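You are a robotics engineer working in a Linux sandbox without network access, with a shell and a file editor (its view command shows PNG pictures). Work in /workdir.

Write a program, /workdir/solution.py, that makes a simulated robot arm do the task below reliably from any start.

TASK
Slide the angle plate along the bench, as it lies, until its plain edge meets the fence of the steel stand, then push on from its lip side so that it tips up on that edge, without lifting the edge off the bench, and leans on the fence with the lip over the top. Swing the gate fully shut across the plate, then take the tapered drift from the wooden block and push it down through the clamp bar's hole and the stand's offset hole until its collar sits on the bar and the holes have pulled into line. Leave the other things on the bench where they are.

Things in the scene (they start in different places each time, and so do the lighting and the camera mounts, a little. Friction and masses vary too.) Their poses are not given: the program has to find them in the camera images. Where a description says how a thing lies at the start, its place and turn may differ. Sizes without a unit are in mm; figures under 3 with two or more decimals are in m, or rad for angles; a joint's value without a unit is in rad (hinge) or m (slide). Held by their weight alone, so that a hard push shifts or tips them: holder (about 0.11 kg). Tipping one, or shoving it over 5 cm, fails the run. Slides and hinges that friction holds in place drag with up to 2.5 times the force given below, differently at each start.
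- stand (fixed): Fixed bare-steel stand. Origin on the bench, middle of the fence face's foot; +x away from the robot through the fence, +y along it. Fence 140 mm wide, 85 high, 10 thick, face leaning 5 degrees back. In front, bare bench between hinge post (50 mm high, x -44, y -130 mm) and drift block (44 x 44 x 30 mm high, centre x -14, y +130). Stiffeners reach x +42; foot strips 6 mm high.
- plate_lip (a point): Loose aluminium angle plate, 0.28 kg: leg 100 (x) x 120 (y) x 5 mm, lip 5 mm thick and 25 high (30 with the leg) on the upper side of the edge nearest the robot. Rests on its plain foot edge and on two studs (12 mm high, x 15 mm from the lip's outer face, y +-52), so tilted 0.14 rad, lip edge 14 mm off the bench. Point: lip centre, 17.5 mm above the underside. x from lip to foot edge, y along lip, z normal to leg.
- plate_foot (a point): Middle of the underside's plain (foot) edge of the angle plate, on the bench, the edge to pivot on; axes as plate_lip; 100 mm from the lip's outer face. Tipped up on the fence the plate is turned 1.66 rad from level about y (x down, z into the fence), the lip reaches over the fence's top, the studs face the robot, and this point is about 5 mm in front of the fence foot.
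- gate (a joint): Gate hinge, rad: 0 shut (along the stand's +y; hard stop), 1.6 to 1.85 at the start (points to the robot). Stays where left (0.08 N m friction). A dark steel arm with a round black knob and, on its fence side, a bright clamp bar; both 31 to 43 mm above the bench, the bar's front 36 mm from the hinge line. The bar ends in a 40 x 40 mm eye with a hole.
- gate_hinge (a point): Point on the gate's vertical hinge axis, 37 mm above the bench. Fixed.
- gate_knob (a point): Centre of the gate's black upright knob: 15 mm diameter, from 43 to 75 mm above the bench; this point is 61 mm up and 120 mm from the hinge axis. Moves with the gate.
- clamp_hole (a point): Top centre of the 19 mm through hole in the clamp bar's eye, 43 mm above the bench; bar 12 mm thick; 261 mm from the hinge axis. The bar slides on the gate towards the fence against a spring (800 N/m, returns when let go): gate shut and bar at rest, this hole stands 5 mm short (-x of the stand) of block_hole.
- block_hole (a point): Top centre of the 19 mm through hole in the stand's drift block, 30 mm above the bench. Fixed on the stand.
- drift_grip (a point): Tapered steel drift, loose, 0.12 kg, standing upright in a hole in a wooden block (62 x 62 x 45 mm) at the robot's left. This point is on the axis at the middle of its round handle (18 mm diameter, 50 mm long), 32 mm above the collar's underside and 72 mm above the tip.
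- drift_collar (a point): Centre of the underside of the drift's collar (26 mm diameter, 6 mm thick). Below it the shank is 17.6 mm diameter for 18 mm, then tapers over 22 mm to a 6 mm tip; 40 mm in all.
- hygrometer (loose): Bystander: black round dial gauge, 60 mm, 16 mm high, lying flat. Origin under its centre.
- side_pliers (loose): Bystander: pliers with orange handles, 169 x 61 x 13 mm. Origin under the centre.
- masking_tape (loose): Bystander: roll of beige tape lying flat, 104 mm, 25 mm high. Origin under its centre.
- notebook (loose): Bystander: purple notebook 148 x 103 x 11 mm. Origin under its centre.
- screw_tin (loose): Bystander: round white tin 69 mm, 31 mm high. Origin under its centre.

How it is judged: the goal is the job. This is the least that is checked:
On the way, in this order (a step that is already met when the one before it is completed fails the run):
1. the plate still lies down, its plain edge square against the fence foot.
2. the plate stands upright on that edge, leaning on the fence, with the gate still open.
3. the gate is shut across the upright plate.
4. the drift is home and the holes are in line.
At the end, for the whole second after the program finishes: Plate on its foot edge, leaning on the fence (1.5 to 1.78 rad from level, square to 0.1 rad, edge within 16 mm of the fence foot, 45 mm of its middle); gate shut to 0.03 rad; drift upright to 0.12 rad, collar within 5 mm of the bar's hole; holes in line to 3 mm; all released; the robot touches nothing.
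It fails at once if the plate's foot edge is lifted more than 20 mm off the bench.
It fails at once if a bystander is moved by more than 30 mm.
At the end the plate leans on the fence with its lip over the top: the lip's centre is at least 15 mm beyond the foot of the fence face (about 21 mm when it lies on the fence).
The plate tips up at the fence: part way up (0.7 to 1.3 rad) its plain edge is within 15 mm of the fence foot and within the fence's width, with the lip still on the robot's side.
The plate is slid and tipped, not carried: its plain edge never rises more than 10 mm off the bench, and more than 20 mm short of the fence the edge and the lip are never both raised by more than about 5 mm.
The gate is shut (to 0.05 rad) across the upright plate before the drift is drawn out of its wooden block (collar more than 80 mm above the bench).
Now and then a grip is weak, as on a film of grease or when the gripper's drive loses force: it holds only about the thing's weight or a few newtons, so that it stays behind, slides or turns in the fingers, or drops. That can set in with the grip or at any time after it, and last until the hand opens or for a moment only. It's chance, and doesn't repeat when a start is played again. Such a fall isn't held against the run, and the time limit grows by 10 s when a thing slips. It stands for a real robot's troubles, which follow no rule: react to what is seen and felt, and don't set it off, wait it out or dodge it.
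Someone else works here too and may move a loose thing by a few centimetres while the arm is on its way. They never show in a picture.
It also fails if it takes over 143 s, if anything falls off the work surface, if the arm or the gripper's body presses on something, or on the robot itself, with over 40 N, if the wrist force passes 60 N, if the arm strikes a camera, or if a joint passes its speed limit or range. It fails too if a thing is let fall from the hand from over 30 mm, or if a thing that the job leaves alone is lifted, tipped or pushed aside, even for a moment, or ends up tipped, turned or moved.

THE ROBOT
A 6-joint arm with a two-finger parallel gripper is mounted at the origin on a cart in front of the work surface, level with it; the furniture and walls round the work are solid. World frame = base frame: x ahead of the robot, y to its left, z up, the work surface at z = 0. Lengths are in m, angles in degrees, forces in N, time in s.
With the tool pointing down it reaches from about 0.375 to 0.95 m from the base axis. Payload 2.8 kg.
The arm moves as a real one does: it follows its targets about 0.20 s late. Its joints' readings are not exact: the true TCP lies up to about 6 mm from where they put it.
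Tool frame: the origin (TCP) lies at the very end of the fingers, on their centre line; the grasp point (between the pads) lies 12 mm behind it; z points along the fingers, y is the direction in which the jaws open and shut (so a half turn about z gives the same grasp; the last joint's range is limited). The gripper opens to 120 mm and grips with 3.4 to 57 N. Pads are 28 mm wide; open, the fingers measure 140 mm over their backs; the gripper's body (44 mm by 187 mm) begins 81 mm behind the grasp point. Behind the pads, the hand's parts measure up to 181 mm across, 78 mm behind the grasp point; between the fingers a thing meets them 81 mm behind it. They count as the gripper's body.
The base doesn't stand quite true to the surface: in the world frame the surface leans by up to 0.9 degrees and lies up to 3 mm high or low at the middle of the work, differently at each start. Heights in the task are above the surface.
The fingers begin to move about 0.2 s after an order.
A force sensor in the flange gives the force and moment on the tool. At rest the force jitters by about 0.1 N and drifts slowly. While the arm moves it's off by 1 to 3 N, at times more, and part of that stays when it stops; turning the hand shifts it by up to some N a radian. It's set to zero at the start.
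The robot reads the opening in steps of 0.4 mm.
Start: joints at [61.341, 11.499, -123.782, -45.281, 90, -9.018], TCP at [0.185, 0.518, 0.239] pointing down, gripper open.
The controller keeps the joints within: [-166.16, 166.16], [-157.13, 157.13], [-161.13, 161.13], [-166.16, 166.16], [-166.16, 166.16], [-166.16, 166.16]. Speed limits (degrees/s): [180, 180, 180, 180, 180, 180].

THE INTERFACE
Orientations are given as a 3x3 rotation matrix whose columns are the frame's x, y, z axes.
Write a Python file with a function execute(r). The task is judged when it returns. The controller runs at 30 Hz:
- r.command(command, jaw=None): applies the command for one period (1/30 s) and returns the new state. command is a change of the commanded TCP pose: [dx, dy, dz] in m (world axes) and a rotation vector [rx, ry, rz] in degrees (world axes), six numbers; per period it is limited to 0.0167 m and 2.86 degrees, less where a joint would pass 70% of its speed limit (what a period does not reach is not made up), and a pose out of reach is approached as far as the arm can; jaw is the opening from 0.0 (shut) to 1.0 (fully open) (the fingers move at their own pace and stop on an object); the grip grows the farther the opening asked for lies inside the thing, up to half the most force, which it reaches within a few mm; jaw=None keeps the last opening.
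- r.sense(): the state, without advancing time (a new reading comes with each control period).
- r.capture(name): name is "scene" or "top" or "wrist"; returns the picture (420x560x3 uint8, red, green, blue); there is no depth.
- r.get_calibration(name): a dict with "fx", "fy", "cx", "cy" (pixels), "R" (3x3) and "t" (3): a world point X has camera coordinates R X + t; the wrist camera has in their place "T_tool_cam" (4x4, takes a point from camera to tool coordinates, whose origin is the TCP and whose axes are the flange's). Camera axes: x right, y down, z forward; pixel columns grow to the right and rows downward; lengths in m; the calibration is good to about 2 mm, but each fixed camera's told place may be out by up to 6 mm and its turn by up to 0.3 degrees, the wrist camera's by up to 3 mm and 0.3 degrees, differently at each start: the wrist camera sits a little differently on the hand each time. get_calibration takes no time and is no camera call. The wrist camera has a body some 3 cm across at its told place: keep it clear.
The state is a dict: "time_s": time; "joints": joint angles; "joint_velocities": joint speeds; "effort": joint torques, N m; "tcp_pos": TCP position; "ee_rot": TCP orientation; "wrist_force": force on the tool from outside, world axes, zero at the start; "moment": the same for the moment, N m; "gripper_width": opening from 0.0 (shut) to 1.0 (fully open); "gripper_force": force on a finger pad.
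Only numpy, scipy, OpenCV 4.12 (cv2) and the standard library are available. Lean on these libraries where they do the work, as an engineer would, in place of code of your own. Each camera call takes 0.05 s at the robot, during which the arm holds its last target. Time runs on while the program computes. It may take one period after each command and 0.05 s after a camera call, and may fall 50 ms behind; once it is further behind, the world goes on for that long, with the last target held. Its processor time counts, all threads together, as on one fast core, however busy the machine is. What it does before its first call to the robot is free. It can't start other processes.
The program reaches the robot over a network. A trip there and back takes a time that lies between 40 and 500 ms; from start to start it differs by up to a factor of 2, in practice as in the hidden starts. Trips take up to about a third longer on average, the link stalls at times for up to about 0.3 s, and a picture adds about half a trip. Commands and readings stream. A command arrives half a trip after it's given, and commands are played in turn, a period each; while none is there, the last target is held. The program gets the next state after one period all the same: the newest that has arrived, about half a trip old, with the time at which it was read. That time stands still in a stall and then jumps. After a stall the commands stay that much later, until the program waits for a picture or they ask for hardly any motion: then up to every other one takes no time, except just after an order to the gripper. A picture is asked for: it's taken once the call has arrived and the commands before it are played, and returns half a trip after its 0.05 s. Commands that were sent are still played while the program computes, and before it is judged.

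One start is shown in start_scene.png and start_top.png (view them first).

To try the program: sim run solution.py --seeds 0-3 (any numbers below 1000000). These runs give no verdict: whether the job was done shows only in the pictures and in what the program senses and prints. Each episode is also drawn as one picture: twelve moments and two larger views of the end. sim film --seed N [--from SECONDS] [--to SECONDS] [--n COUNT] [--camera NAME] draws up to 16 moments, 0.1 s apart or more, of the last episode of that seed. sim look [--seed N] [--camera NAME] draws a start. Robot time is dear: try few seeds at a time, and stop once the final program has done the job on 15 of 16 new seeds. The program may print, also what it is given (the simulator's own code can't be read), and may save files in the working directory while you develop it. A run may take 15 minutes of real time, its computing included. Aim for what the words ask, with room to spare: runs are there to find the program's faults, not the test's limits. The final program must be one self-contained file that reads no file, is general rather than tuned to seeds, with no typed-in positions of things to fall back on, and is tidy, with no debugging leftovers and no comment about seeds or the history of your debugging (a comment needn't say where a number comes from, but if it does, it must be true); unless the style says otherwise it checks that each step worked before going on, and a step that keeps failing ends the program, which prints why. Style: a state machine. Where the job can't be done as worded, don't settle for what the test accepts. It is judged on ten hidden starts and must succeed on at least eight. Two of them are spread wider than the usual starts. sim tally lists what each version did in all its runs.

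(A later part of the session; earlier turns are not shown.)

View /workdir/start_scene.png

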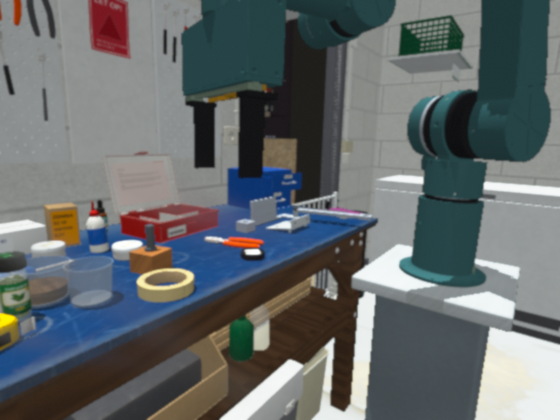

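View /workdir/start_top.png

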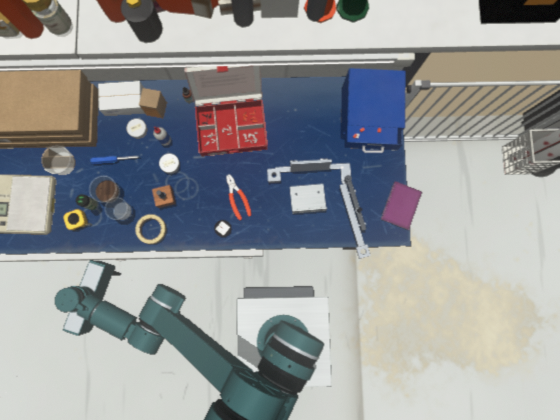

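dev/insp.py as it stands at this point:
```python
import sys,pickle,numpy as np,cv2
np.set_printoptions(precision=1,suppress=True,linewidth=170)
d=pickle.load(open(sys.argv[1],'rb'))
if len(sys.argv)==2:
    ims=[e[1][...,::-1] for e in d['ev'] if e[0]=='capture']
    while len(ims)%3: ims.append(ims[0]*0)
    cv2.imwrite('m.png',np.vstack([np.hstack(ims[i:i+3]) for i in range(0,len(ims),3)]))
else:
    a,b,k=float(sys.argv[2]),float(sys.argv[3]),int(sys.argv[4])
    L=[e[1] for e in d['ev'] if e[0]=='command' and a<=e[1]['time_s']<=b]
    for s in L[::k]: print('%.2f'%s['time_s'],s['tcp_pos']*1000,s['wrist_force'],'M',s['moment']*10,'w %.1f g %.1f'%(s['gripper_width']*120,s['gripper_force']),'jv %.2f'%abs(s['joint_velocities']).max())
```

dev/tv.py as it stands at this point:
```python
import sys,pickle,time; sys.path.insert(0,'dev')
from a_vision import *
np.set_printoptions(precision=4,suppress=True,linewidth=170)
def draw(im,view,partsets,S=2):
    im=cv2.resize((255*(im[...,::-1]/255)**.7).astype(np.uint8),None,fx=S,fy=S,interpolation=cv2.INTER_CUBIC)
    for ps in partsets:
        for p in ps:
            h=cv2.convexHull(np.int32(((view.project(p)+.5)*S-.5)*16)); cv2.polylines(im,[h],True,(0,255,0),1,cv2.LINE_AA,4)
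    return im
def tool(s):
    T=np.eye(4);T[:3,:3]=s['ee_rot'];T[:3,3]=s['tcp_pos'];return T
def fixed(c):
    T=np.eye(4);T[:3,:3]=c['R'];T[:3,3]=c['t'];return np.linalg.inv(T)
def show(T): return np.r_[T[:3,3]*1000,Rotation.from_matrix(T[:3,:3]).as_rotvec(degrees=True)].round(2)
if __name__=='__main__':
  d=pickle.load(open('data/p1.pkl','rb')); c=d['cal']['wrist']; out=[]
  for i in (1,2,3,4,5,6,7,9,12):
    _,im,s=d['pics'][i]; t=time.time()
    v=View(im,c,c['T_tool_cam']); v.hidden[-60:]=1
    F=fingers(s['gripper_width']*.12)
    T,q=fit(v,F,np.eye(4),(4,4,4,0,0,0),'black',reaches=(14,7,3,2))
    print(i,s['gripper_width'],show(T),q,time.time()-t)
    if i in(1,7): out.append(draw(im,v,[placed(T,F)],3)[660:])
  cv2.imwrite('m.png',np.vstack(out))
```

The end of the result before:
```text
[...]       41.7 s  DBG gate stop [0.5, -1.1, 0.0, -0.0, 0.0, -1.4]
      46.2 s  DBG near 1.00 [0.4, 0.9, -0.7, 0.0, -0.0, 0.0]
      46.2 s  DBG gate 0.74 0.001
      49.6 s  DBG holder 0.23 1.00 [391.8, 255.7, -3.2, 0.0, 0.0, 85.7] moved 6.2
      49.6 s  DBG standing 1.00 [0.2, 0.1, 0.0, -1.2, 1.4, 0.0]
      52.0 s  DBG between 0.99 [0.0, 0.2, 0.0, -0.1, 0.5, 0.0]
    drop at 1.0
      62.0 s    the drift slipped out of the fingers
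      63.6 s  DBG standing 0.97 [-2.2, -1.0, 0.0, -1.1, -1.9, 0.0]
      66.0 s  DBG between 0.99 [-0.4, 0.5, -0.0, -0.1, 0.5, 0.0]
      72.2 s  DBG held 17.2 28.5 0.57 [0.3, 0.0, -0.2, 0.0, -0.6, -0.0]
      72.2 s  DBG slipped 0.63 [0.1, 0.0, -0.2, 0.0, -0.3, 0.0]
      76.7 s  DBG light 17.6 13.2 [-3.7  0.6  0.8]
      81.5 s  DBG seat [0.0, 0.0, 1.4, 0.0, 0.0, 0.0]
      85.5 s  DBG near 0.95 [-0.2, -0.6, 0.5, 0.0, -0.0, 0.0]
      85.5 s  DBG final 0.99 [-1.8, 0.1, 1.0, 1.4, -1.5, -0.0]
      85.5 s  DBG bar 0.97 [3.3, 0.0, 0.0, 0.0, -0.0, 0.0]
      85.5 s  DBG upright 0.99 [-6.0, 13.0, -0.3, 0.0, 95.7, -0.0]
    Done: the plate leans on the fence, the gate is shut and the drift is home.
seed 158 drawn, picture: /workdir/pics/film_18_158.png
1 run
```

```bash
cd /workdir; python3 dev/insp.py data/run_45521.pkl;python3 dev/insp.py data/run_45521.pkl 55 60 4
```

View /workdir/m.png

```text
55.02 [481.8 187.7  57.7] [ 1.7  0.4 -1.3] M [0.  0.6 0.2] w 17.2 g 28.5 jv 8.46
55.15 [482.8 187.9  65.5] [ 1.8 -0.  -0.4] M [0.  0.2 0. ] w 17.2 g 28.5 jv 11.53
55.31 [483.3 187.9  76.5] [ 1.5  0.5 -1.6] M [-0.1  0.4  0.2] w 17.2 g 28.5 jv 13.72
55.40 [483.4 188.   83.6] [ 1.3  0.1 -0.6] M [ 0.1  0.4 -0. ] w 17.2 g 28.5 jv 14.49
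55.53 [483.4 188.   94.3] [ 1.8  0.  -0.4] M [-0.1  0.2  0.1] w 17.2 g 28.5 jv 15.07
55.66 [482.7 187.9 104.3] [ 1.1 -0.3 -1.4] M [-0.1  0.4 -0. ] w 17.2 g 28.5 jv 15.61
55.84 [480.9 187.5 117.8] [ 1.1 -0.7 -0.5] M [0.  0.3 0. ] w 17.2 g 28.5 jv 14.42
55.89 [480.3 187.4 121.1] [ 1.5  0.1 -0.6] M [0.  0.7 0.1] w 17.2 g 28.5 jv 14.56
56.02 [481.7 187.7 130.7] [ 1.1 -0.3 -0.4] M [ 0.1 -0.   0.1] w 17.2 g 28.5 jv 11.60
56.21 [482.8 187.9 140. ] [ 2.  -0.5 -0.8] M [-0.1  0.5 -0.1] w 17.2 g 28.5 jv 7.00
56.33 [483.1 187.9 143.2] [ 1.4  0.3 -1.3] M [-0.1  0.5  0.1] w 17.2 g 28.5 jv 3.25
56.47 [483.1 187.9 144.3] [ 1.   0.3 -0.8] M [-0.   0.3  0.1] w 17.2 g 28.5 jv 0.95
56.62 [483.2 188.  144.6] [ 0.9  0.3 -1. ] M [-0.1  0.3  0. ] w 17.2 g 28.5 jv 0.25
56.75 [483.3 188.  144.8] [ 1.1  0.1 -1.1] M [0.  0.3 0. ] w 17.2 g 28.5 jv 0.13
56.86 [483.4 188.  144.9] [ 1.  -0.  -1.1] M [ 0.   0.4 -0. ] w 17.2 g 28.5 jv 0.18
57.02 [483.4 188.  144.9] [ 1.2  0.1 -0.6] M [-0.   0.3  0.2] w 17.2 g 28.5 jv 0.25
57.10 [483.4 188.  144.9] [ 1.1 -0.2 -0.8] M [ 0.   0.3 -0.1] w 17.2 g 28.5 jv 0.18
57.23 [483.5 187.7 144.9] [0.3 1.3 1.1] M [0.8 0.6 0.1] w 18.3 g 0.0 jv 4.38
57.43 [489.9 171.2 145.3] [ 0.7  1.2 -0.1] M [0.2 0.5 0.2] w 19.4 g 0.0 jv 15.20
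57.57 [499.  150.6 146.9] [0.5 1.2 1.5] M [0.1 0.2 0.1] w 19.4 g 0.0 jv 20.25
57.62 [502.2 139.7 146.2] [0.5 1.4 0.4] M [-0.5  0.2  0.1] w 19.4 g 0.0 jv 21.28
57.76 [508.5 115.  143.6] [1.8 1.5 0.7] M [0.1 0.2 0.1] w 3.4 g 0.0 jv 23.23
57.98 [523.4  65.7 139.7] [1.  0.7 0.1] M [-0.1  0.1  0.1] w 0.4 g 0.0 jv 26.37
58.08 [531.3  41.5 138.3] [ 0.9 -0.5  1. ] M [-0.1  0.4  0. ] w 0.4 g 0.0 jv 25.53
58.20 [541.4  12.  137.1] [0.8 0.7 0.5] M [-0.4  0.5  0.3] w 0.4 g 0.0 jv 23.08
58.33 [551.1 -15.  136.4] [ 1.6  0.3 -0.1] M [-0.2  0.4  0.1] w 0.4 g 0.0 jv 19.38
58.40 [556.1 -29.3 136.1] [1.7 0.1 1.2] M [-0.4  0.1  0.1] w 0.4 g 0.0 jv 16.90
58.63 [564.4 -58.1 131.6] [ 0.7 -0.   1. ] M [-0.5  0.2  0. ] w 0.4 g 0.0 jv 6.32
58.76 [565.8 -63.  130.5] [1.5 0.4 1.2] M [-0.2  0.3  0. ] w 0.4 g 0.0 jv 2.30
58.85 [566.1 -64.  130.2] [ 1.2 -0.1  0.9] M [0.1 0.4 0. ] w 0.4 g 0.0 jv 0.95
58.96 [566.4 -64.4 130. ] [1.  0.  1.3] M [-0.1  0.3 -0. ] w 0.4 g 0.0 jv 0.45
59.12 [566.4 -64.7 129.9] [1.4 0.5 1.8] M [-0.1  0.3  0.1] w 0.4 g 0.0 jv 0.24
59.25 [566.4 -64.9 129.8] [0.9 0.3 1.5] M [-0.1  0.3  0.2] w 0.4 g 0.0 jv 0.19
59.44 [566.4 -65.  129.8] [0.8 0.6 1.5] M [-0.1  0.1  0.1] w 0.4 g 0.0 jv 0.12
59.56 [566.4 -65.  129.8] [0.8 0.2 1.5] M [-0.   0.1  0.2] w 0.4 g 0.0 jv 0.16
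59.69 [566.4 -65.  129.8] [0.8 0.2 1.3] M [-0.   0.3  0.1] w 0.4 g 0.0 jv 0.22
59.81 [566.4 -65.  129.8] [0.8 0.2 1.6] M [-0.1  0.3  0. ] w 0.4 g 0.0 jv 0.14
59.93 [566.4 -65.  129.8] [1.  0.5 1.5] M [0.1 0.2 0.1] w 0.4 g 0.0 jv 0.22
```

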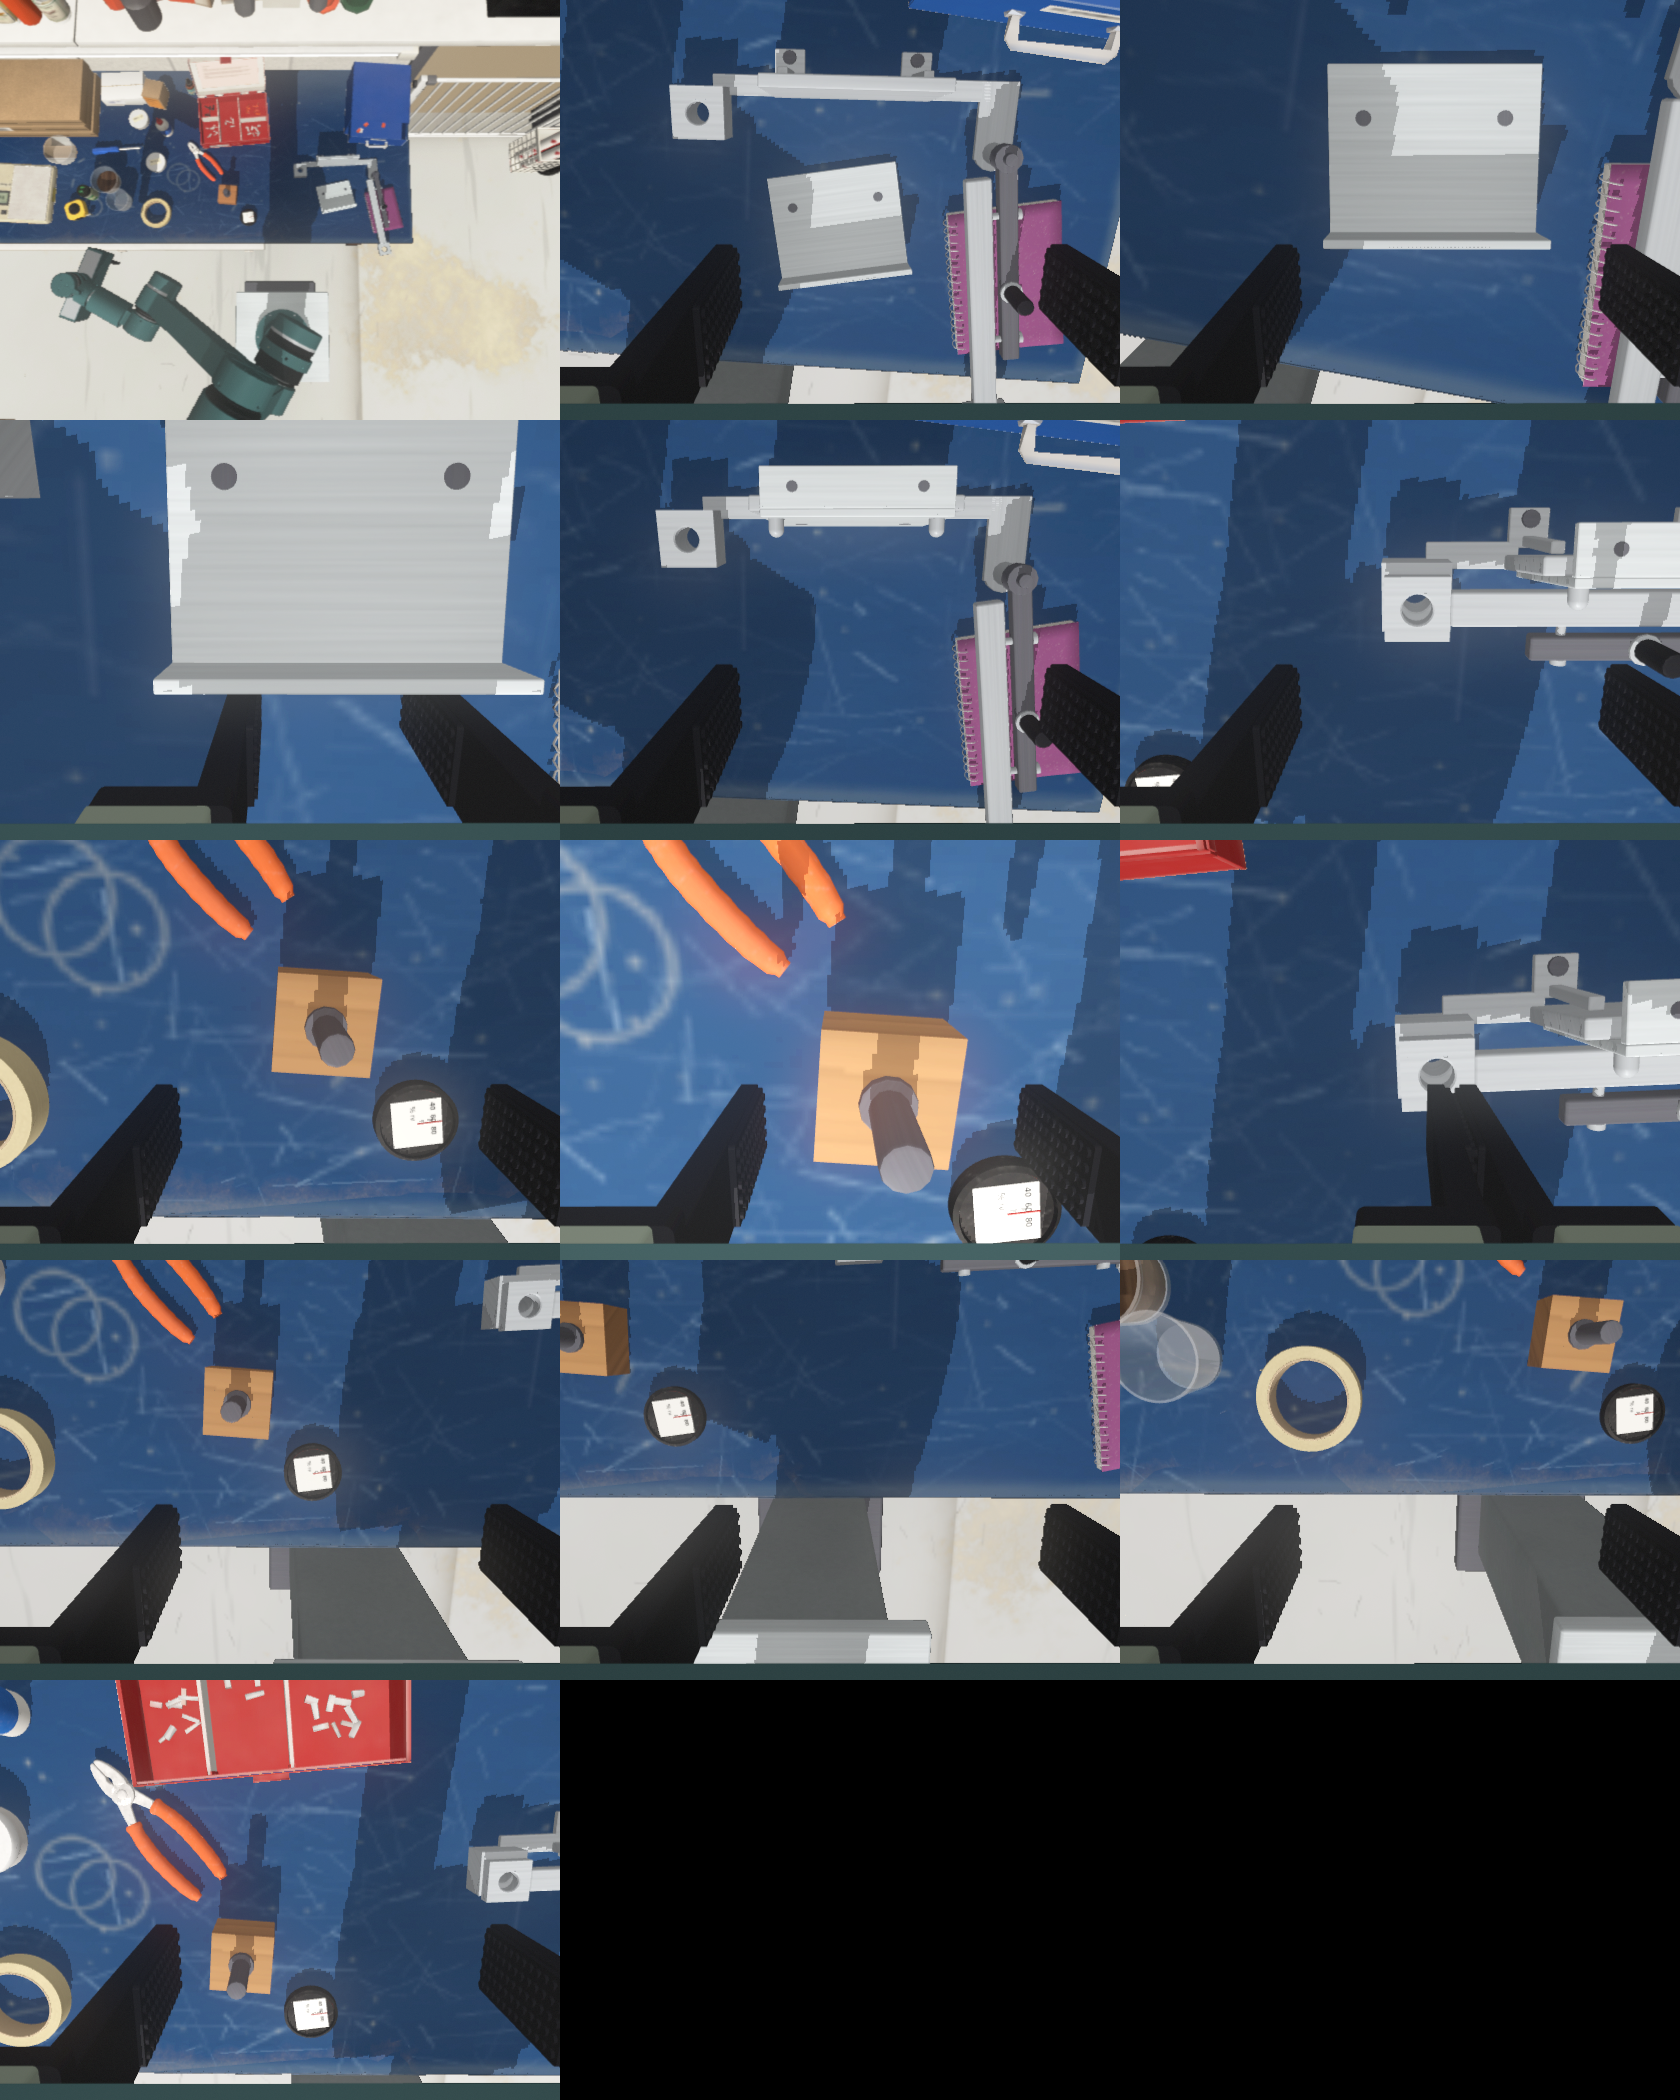

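```bash
cd /workdir; cat > dev/t4.py <<'E'
import sys,glob; sys.path.insert(0,'dev')
from tv import *
IH=relative(tool_down((0,0,.016),0),np.eye(4));out=[]
for f in sorted(glob.glob('data/run_*.pkl')):
    d=pickle.load(open(f,'rb'));c=d['cal']['wrist'];ev=d['ev']
    P=[(e[1],ev[i+1][1]) for i,e in enumerate(ev) if e[0]=='capture' and e[2]=='wrist']
    seen,_=fit(View(P[0][0],c,c['T_tool_cam'],[]),fingers(.12),np.eye(4),(4,4,4,0,0,0),'black',reaches=(16,8,4,2));M=relative(seen,c['T_tool_cam'])
    for im,s in P:
        T=tool(s)
        if not(.13<s['gripper_width']<.16 and T[2,2]<-.9 and T[2,3]<.11):continue
        v=View(im,c,T@M,placed(T,fingers(s['gripper_width']*.12)[:2]))
        D,q=fit(v,DRIFT,T@IH,(2,0,3,0,1.5,0),None)
        D2,q2=fit(v,DRIFT[:2],T@IH,(2,.3,3,0,1.5,0),None)
        D3,q3=fit(v,DRIFT[:2],T@IH@pose((0,0,.014)),(2,.3,3,0,1.5,0),None)
        print(f,show(relative(T@IH,D)),round(q,2),show(relative(T@IH,D2)),round(q2,2),show(relative(T@IH,D3))[2],round(q3,2))
        o=draw(im,v,[],4);w,n=outline(v,placed(D,DRIFT),[]);p=w@v.project(np.vstack(placed(D,DRIFT)));dd,fo=find_edges(v,None,p,n,2)
        for a,b,e in zip(p,dd,fo):cv2.circle(o,tuple(np.int32((a+.5)*4)),2,(0,255,0) if e and abs(b)<1.2 else (0,0,255) if e else (255,0,255),-1)
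        out.append(o[800:1500,1150:1600])
cv2.imwrite('m.png',np.vstack([np.hstack(out[i:i+4]) for i in(0,4)]))
E
python3 dev/t4.py
```

View /workdir/m.png

```text
data/run_15735.pkl [-1.89  0.   -0.21 -0.    1.34 -0.  ] 0.75 [-2.24 -0.09 -0.38  0.    1.62 -0.  ] 0.93 10.42 0.75
data/run_19133.pkl [-1.79  0.   -1.55  0.    0.95 -0.  ] 0.68 [-1.81  0.01 -1.5   0.    0.99  0.  ] 0.88 0.1 0.87
data/run_28898.pkl [-2.46 -0.   -1.95  0.    1.25  0.  ] 0.75 [-2.57 -0.02 -1.99  0.    1.31  0.  ] 0.93 -0.05 0.9
data/run_33748.pkl [-1.15  0.   -1.14  0.    0.3   0.  ] 0.87 [-1.48 -0.07 -1.41  0.    0.41  0.  ] 0.95 0.38 0.86
data/run_3564.pkl [ 0.92  0.   -0.22  0.   -1.74 -0.  ] 0.65 [ 0.38 -0.17 -0.75  0.   -1.52 -0.  ] 0.82 14.59 0.49
data/run_37829.pkl [-0.94  0.    0.29 -0.    1.42  0.  ] 0.71 [-1.39 -0.16 -0.22 -0.    1.54  0.  ] 0.85 6.36 0.66
data/run_47845.pkl [-1.91  0.   -1.1  -0.    0.79 -0.  ] 0.68 [-2.08 -0.01 -1.03 -0.    1.03 -0.  ] 0.81 10.45 0.47
Traceback (most recent call last):
  File "/workdir/dev/t4.py", line 19, in <module>
    cv2.imwrite('m.png',np.vstack([np.hstack(out[i:i+4]) for i in(0,4)]))
                        ~~~~~~~~~^^^^^^^^^^^^^^^^^^^^^^^^^^^^^^^^^^^^^^^
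ValueError: all the input array dimensions except for the concatenation axis must match exactly, but along dimension 1, the array at index 0 has size 1800 and the array at index 1 has size 1350
```

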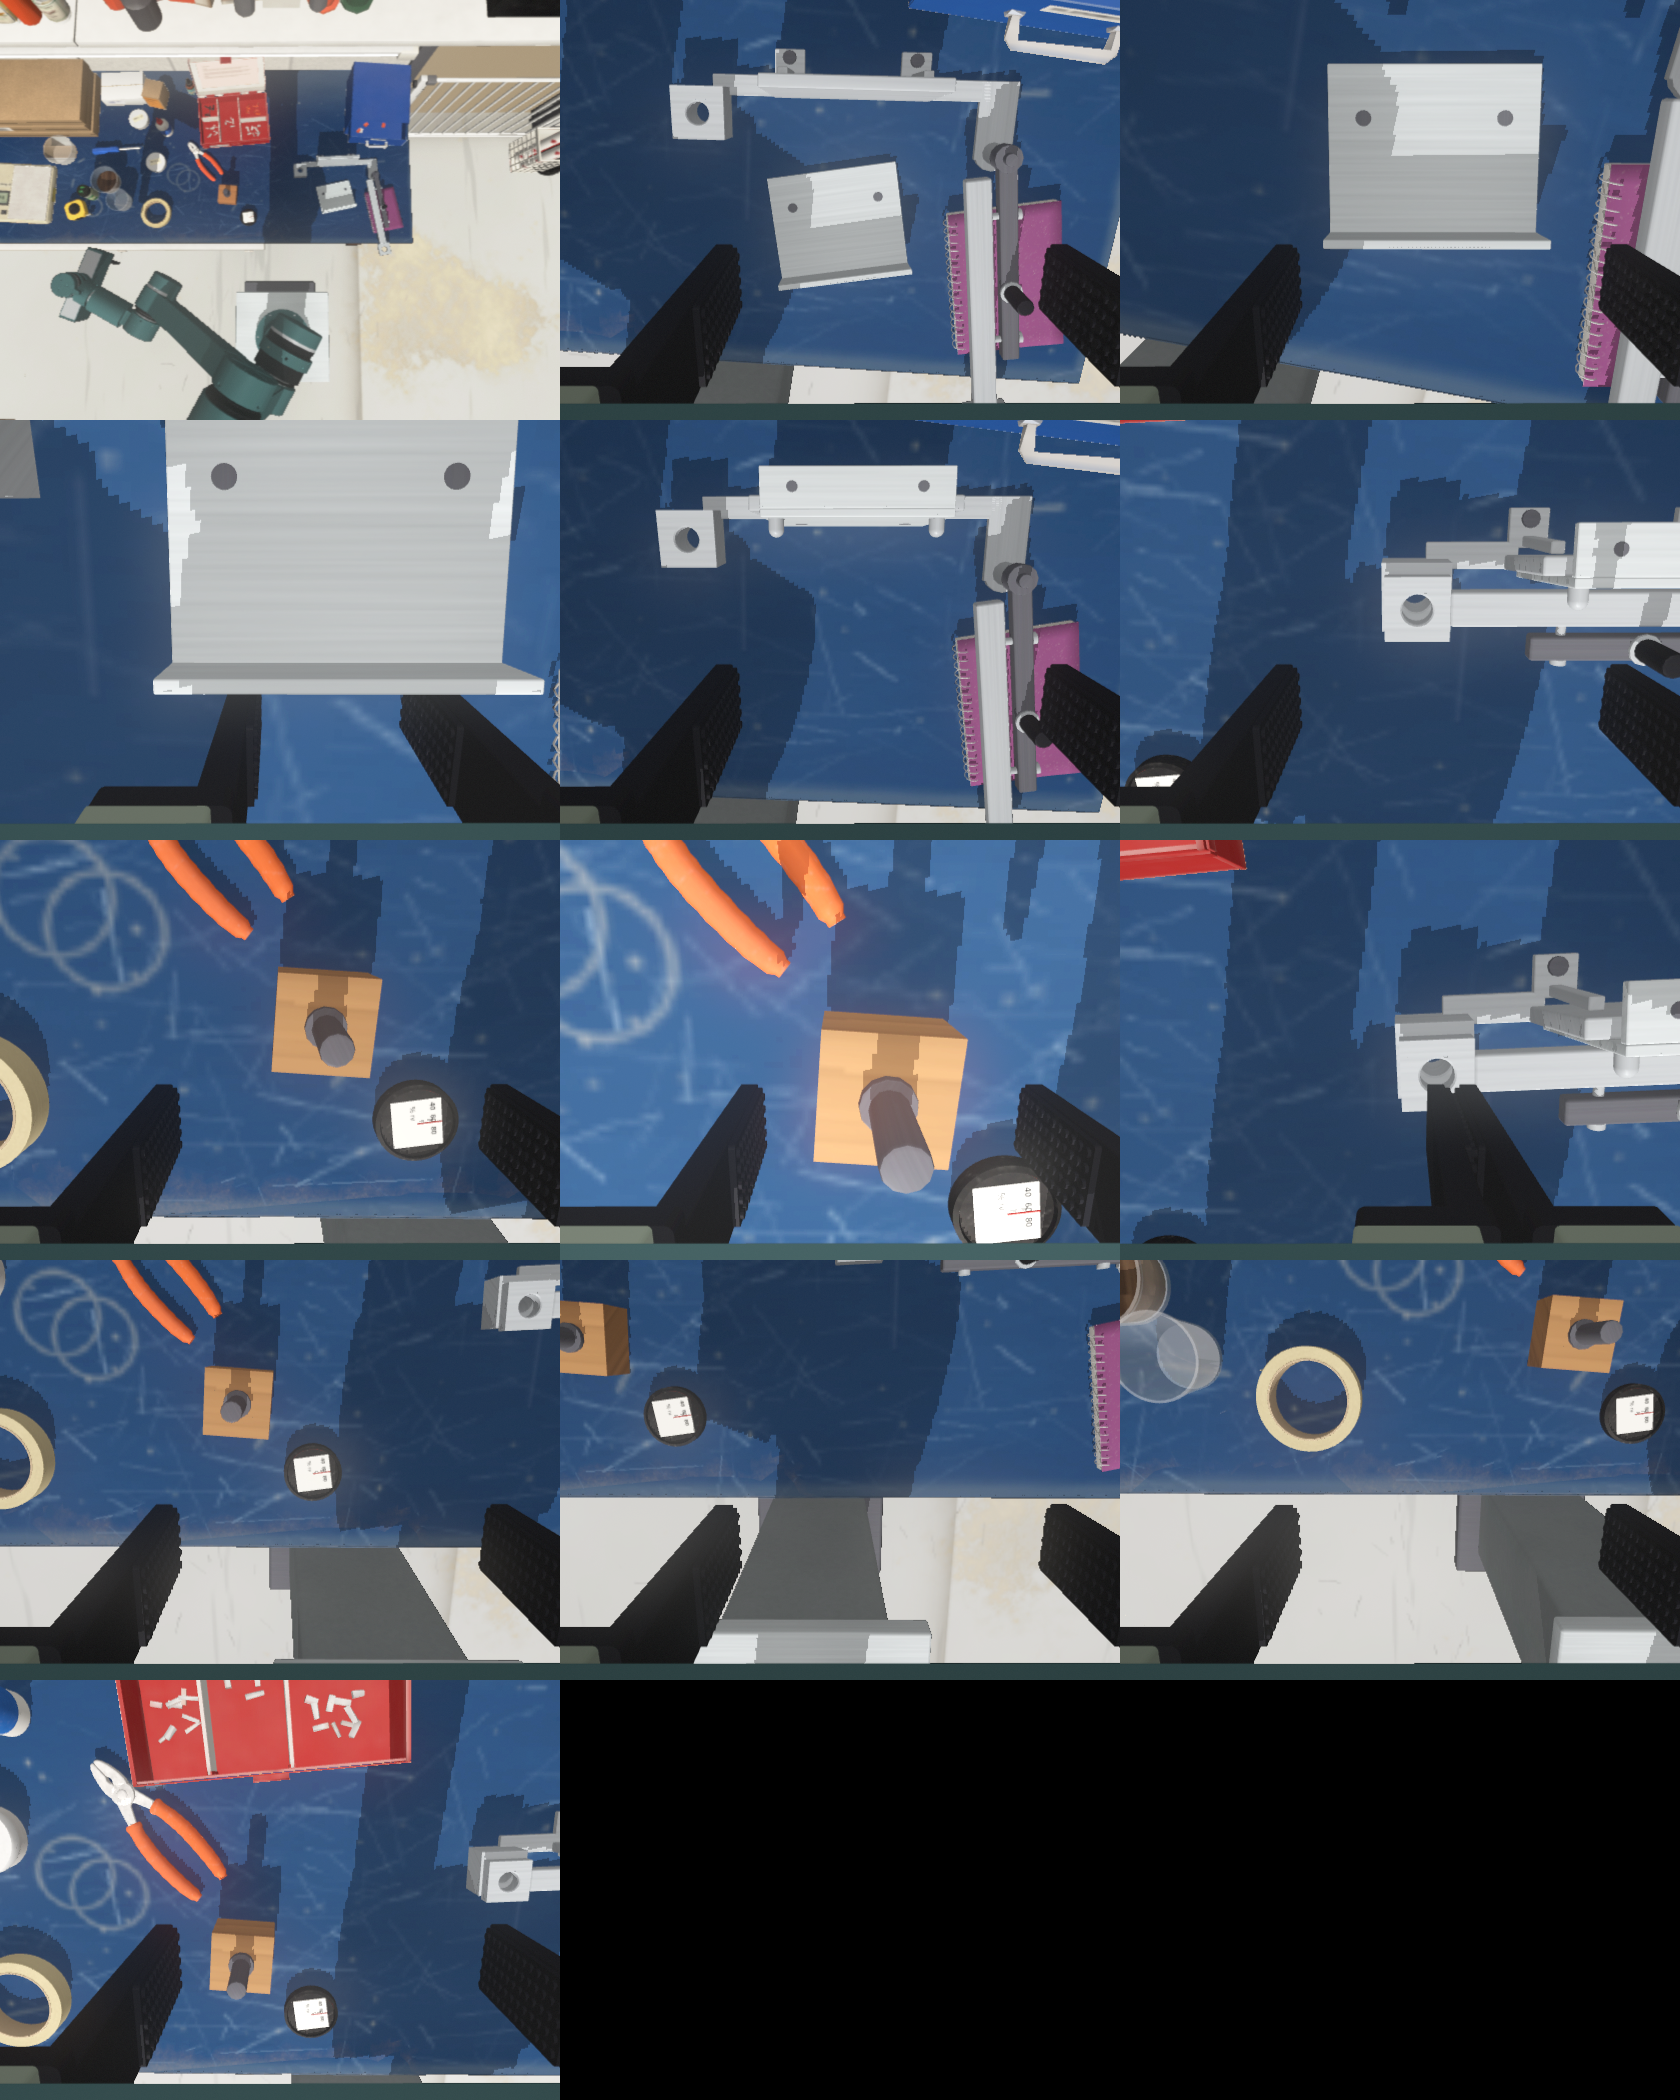

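```bash
cd /workdir; cat > dev/t5.py <<'E'
import sys,glob; sys.path.insert(0,'dev')
from tv import *
IH=relative(tool_down((0,0,.016),0),np.eye(4));V=[];B=[];out=[]
for f in sorted(glob.glob('data/run_*.pkl')):
    d=pickle.load(open(f,'rb'));c=d['cal']['wrist'];ev=d['ev']
    P=[(e[1],ev[i+1][1]) for i,e in enumerate(ev) if e[0]=='capture' and e[2]=='wrist']
    seen,_=fit(View(P[0][0],c,c['T_tool_cam'],[]),fingers(.12),np.eye(4),(4,4,4,0,0,0),'black',reaches=(16,8,4,2));M=relative(seen,c['T_tool_cam'])
    for im,s in P:
        T=tool(s)
        if T[2,2]<-.9 and T[2,3]<.11 and .13<s['gripper_width']<.16 and '3564' not in f: V.append((View(im,c,T@M,placed(T,fingers(s['gripper_width']*.12)[:2])),T))
        if T[2,3]<.07 and s['gripper_width']>.8 and T[1,3]>.15: B.append((View(im,c,T@M,placed(T,fingers(s['gripper_width']*.12))),T,im))
        if T[2,2]>-.6: sl=(View(im,c,T@M,placed(T,fingers(s['gripper_width']*.12)[:2])),T,im)
        if abs(T[2,3]-.13)<.01 and abs(T[0,0])<.5 and T[2,2]<-.9: ly=(View(im,c,T@M,placed(T,fingers(s['gripper_width']*.12))),T,im)
for head in(57,56,55,54,53):
  for c0 in(0,2):
    D=[round_part(0,0,(6,8.9),(head,8.9)),round_part(0,0,(c0,12.85),(6,12.85))]
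    a=np.array([np.r_[show(relative(T@IH,(r:=fit(v,D,T@IH,(2,.3,3,0,1.5,0),None))[0])),r[1]] for v,T in V])
    b=np.array([np.r_[show(relative(T@IH,(r:=fit(v,D,T@IH,(2,2,0,1.5,1.5,0),None))[0])),r[1]] for v,T,_ in B])
    print(head,c0,a.mean(0).round(2),b.mean(0).round(2))
v,T,im=ly;D,q=search(v,LYING_DRIFT,turned(level((T[0,3],T[1,3],-.004),0),range(0,360,8)),.08);D,q=fit(v,LYING_DRIFT,D,(6,6,3,0,2,6));u=np.int32(v.project(D[:3,3])*6)
o1=draw(im,v,[placed(D,LYING_DRIFT)],6)[u[1]-500:u[1]+600,u[0]-250:u[0]+250]
v,T,im=B[1];D,q=fit(v,DRIFT[:2],T@IH,(2,2,0,1.5,1.5,0),None)
cv2.imwrite('m.png',np.hstack([o1,draw(im,v,[placed(D,DRIFT[:2])],6)[1200:2300,1700:2500]]))
E
python3 dev/t5.py
```

View /workdir/m.png

```text
57 0 [-2.16 -0.05 -1.99  0.    1.44  0.    0.88] [-1.   -0.36  0.   -0.96  2.02  0.    0.91]
57 2 [-1.6   0.   -1.88  0.    0.93  0.    0.89] [-0.42 -0.17  0.   -0.78  1.45  0.    0.94]
56 0 [-1.93 -0.06 -1.09  0.    1.15  0.    0.89] [-0.98 -0.35  0.   -0.78  1.59  0.    0.93]
56 2 [-1.29  0.04 -0.9   0.    0.58  0.    0.88] [-0.38 -0.14  0.   -0.57  0.92  0.    0.95]
55 0 [-1.66 -0.05 -0.12  0.    0.85  0.    0.85] [-0.95 -0.33  0.   -0.54  0.93  0.    0.94]
55 2 [-0.97  0.07  0.07  0.    0.22  0.    0.87] [-0.32 -0.12  0.   -0.31  0.23  0.    0.96]
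54 0 [-1.35 -0.02  0.85  0.    0.51  0.    0.85] [-0.92 -0.31  0.   -0.28  0.26  0.    0.94]
54 2 [-0.68  0.09  1.02  0.   -0.12  0.    0.84] [-0.25 -0.09  0.   -0.04 -0.48  0.    0.97]
53 0 [-1.05  0.01  1.8   0.    0.15  0.    0.84] [-0.88 -0.29  0.   -0.03 -0.44  0.    0.94]
53 2 [-0.49  0.07  1.89  0.   -0.44  0.    0.79] [-0.19 -0.06  0.    0.23 -1.21  0.    0.97]
```

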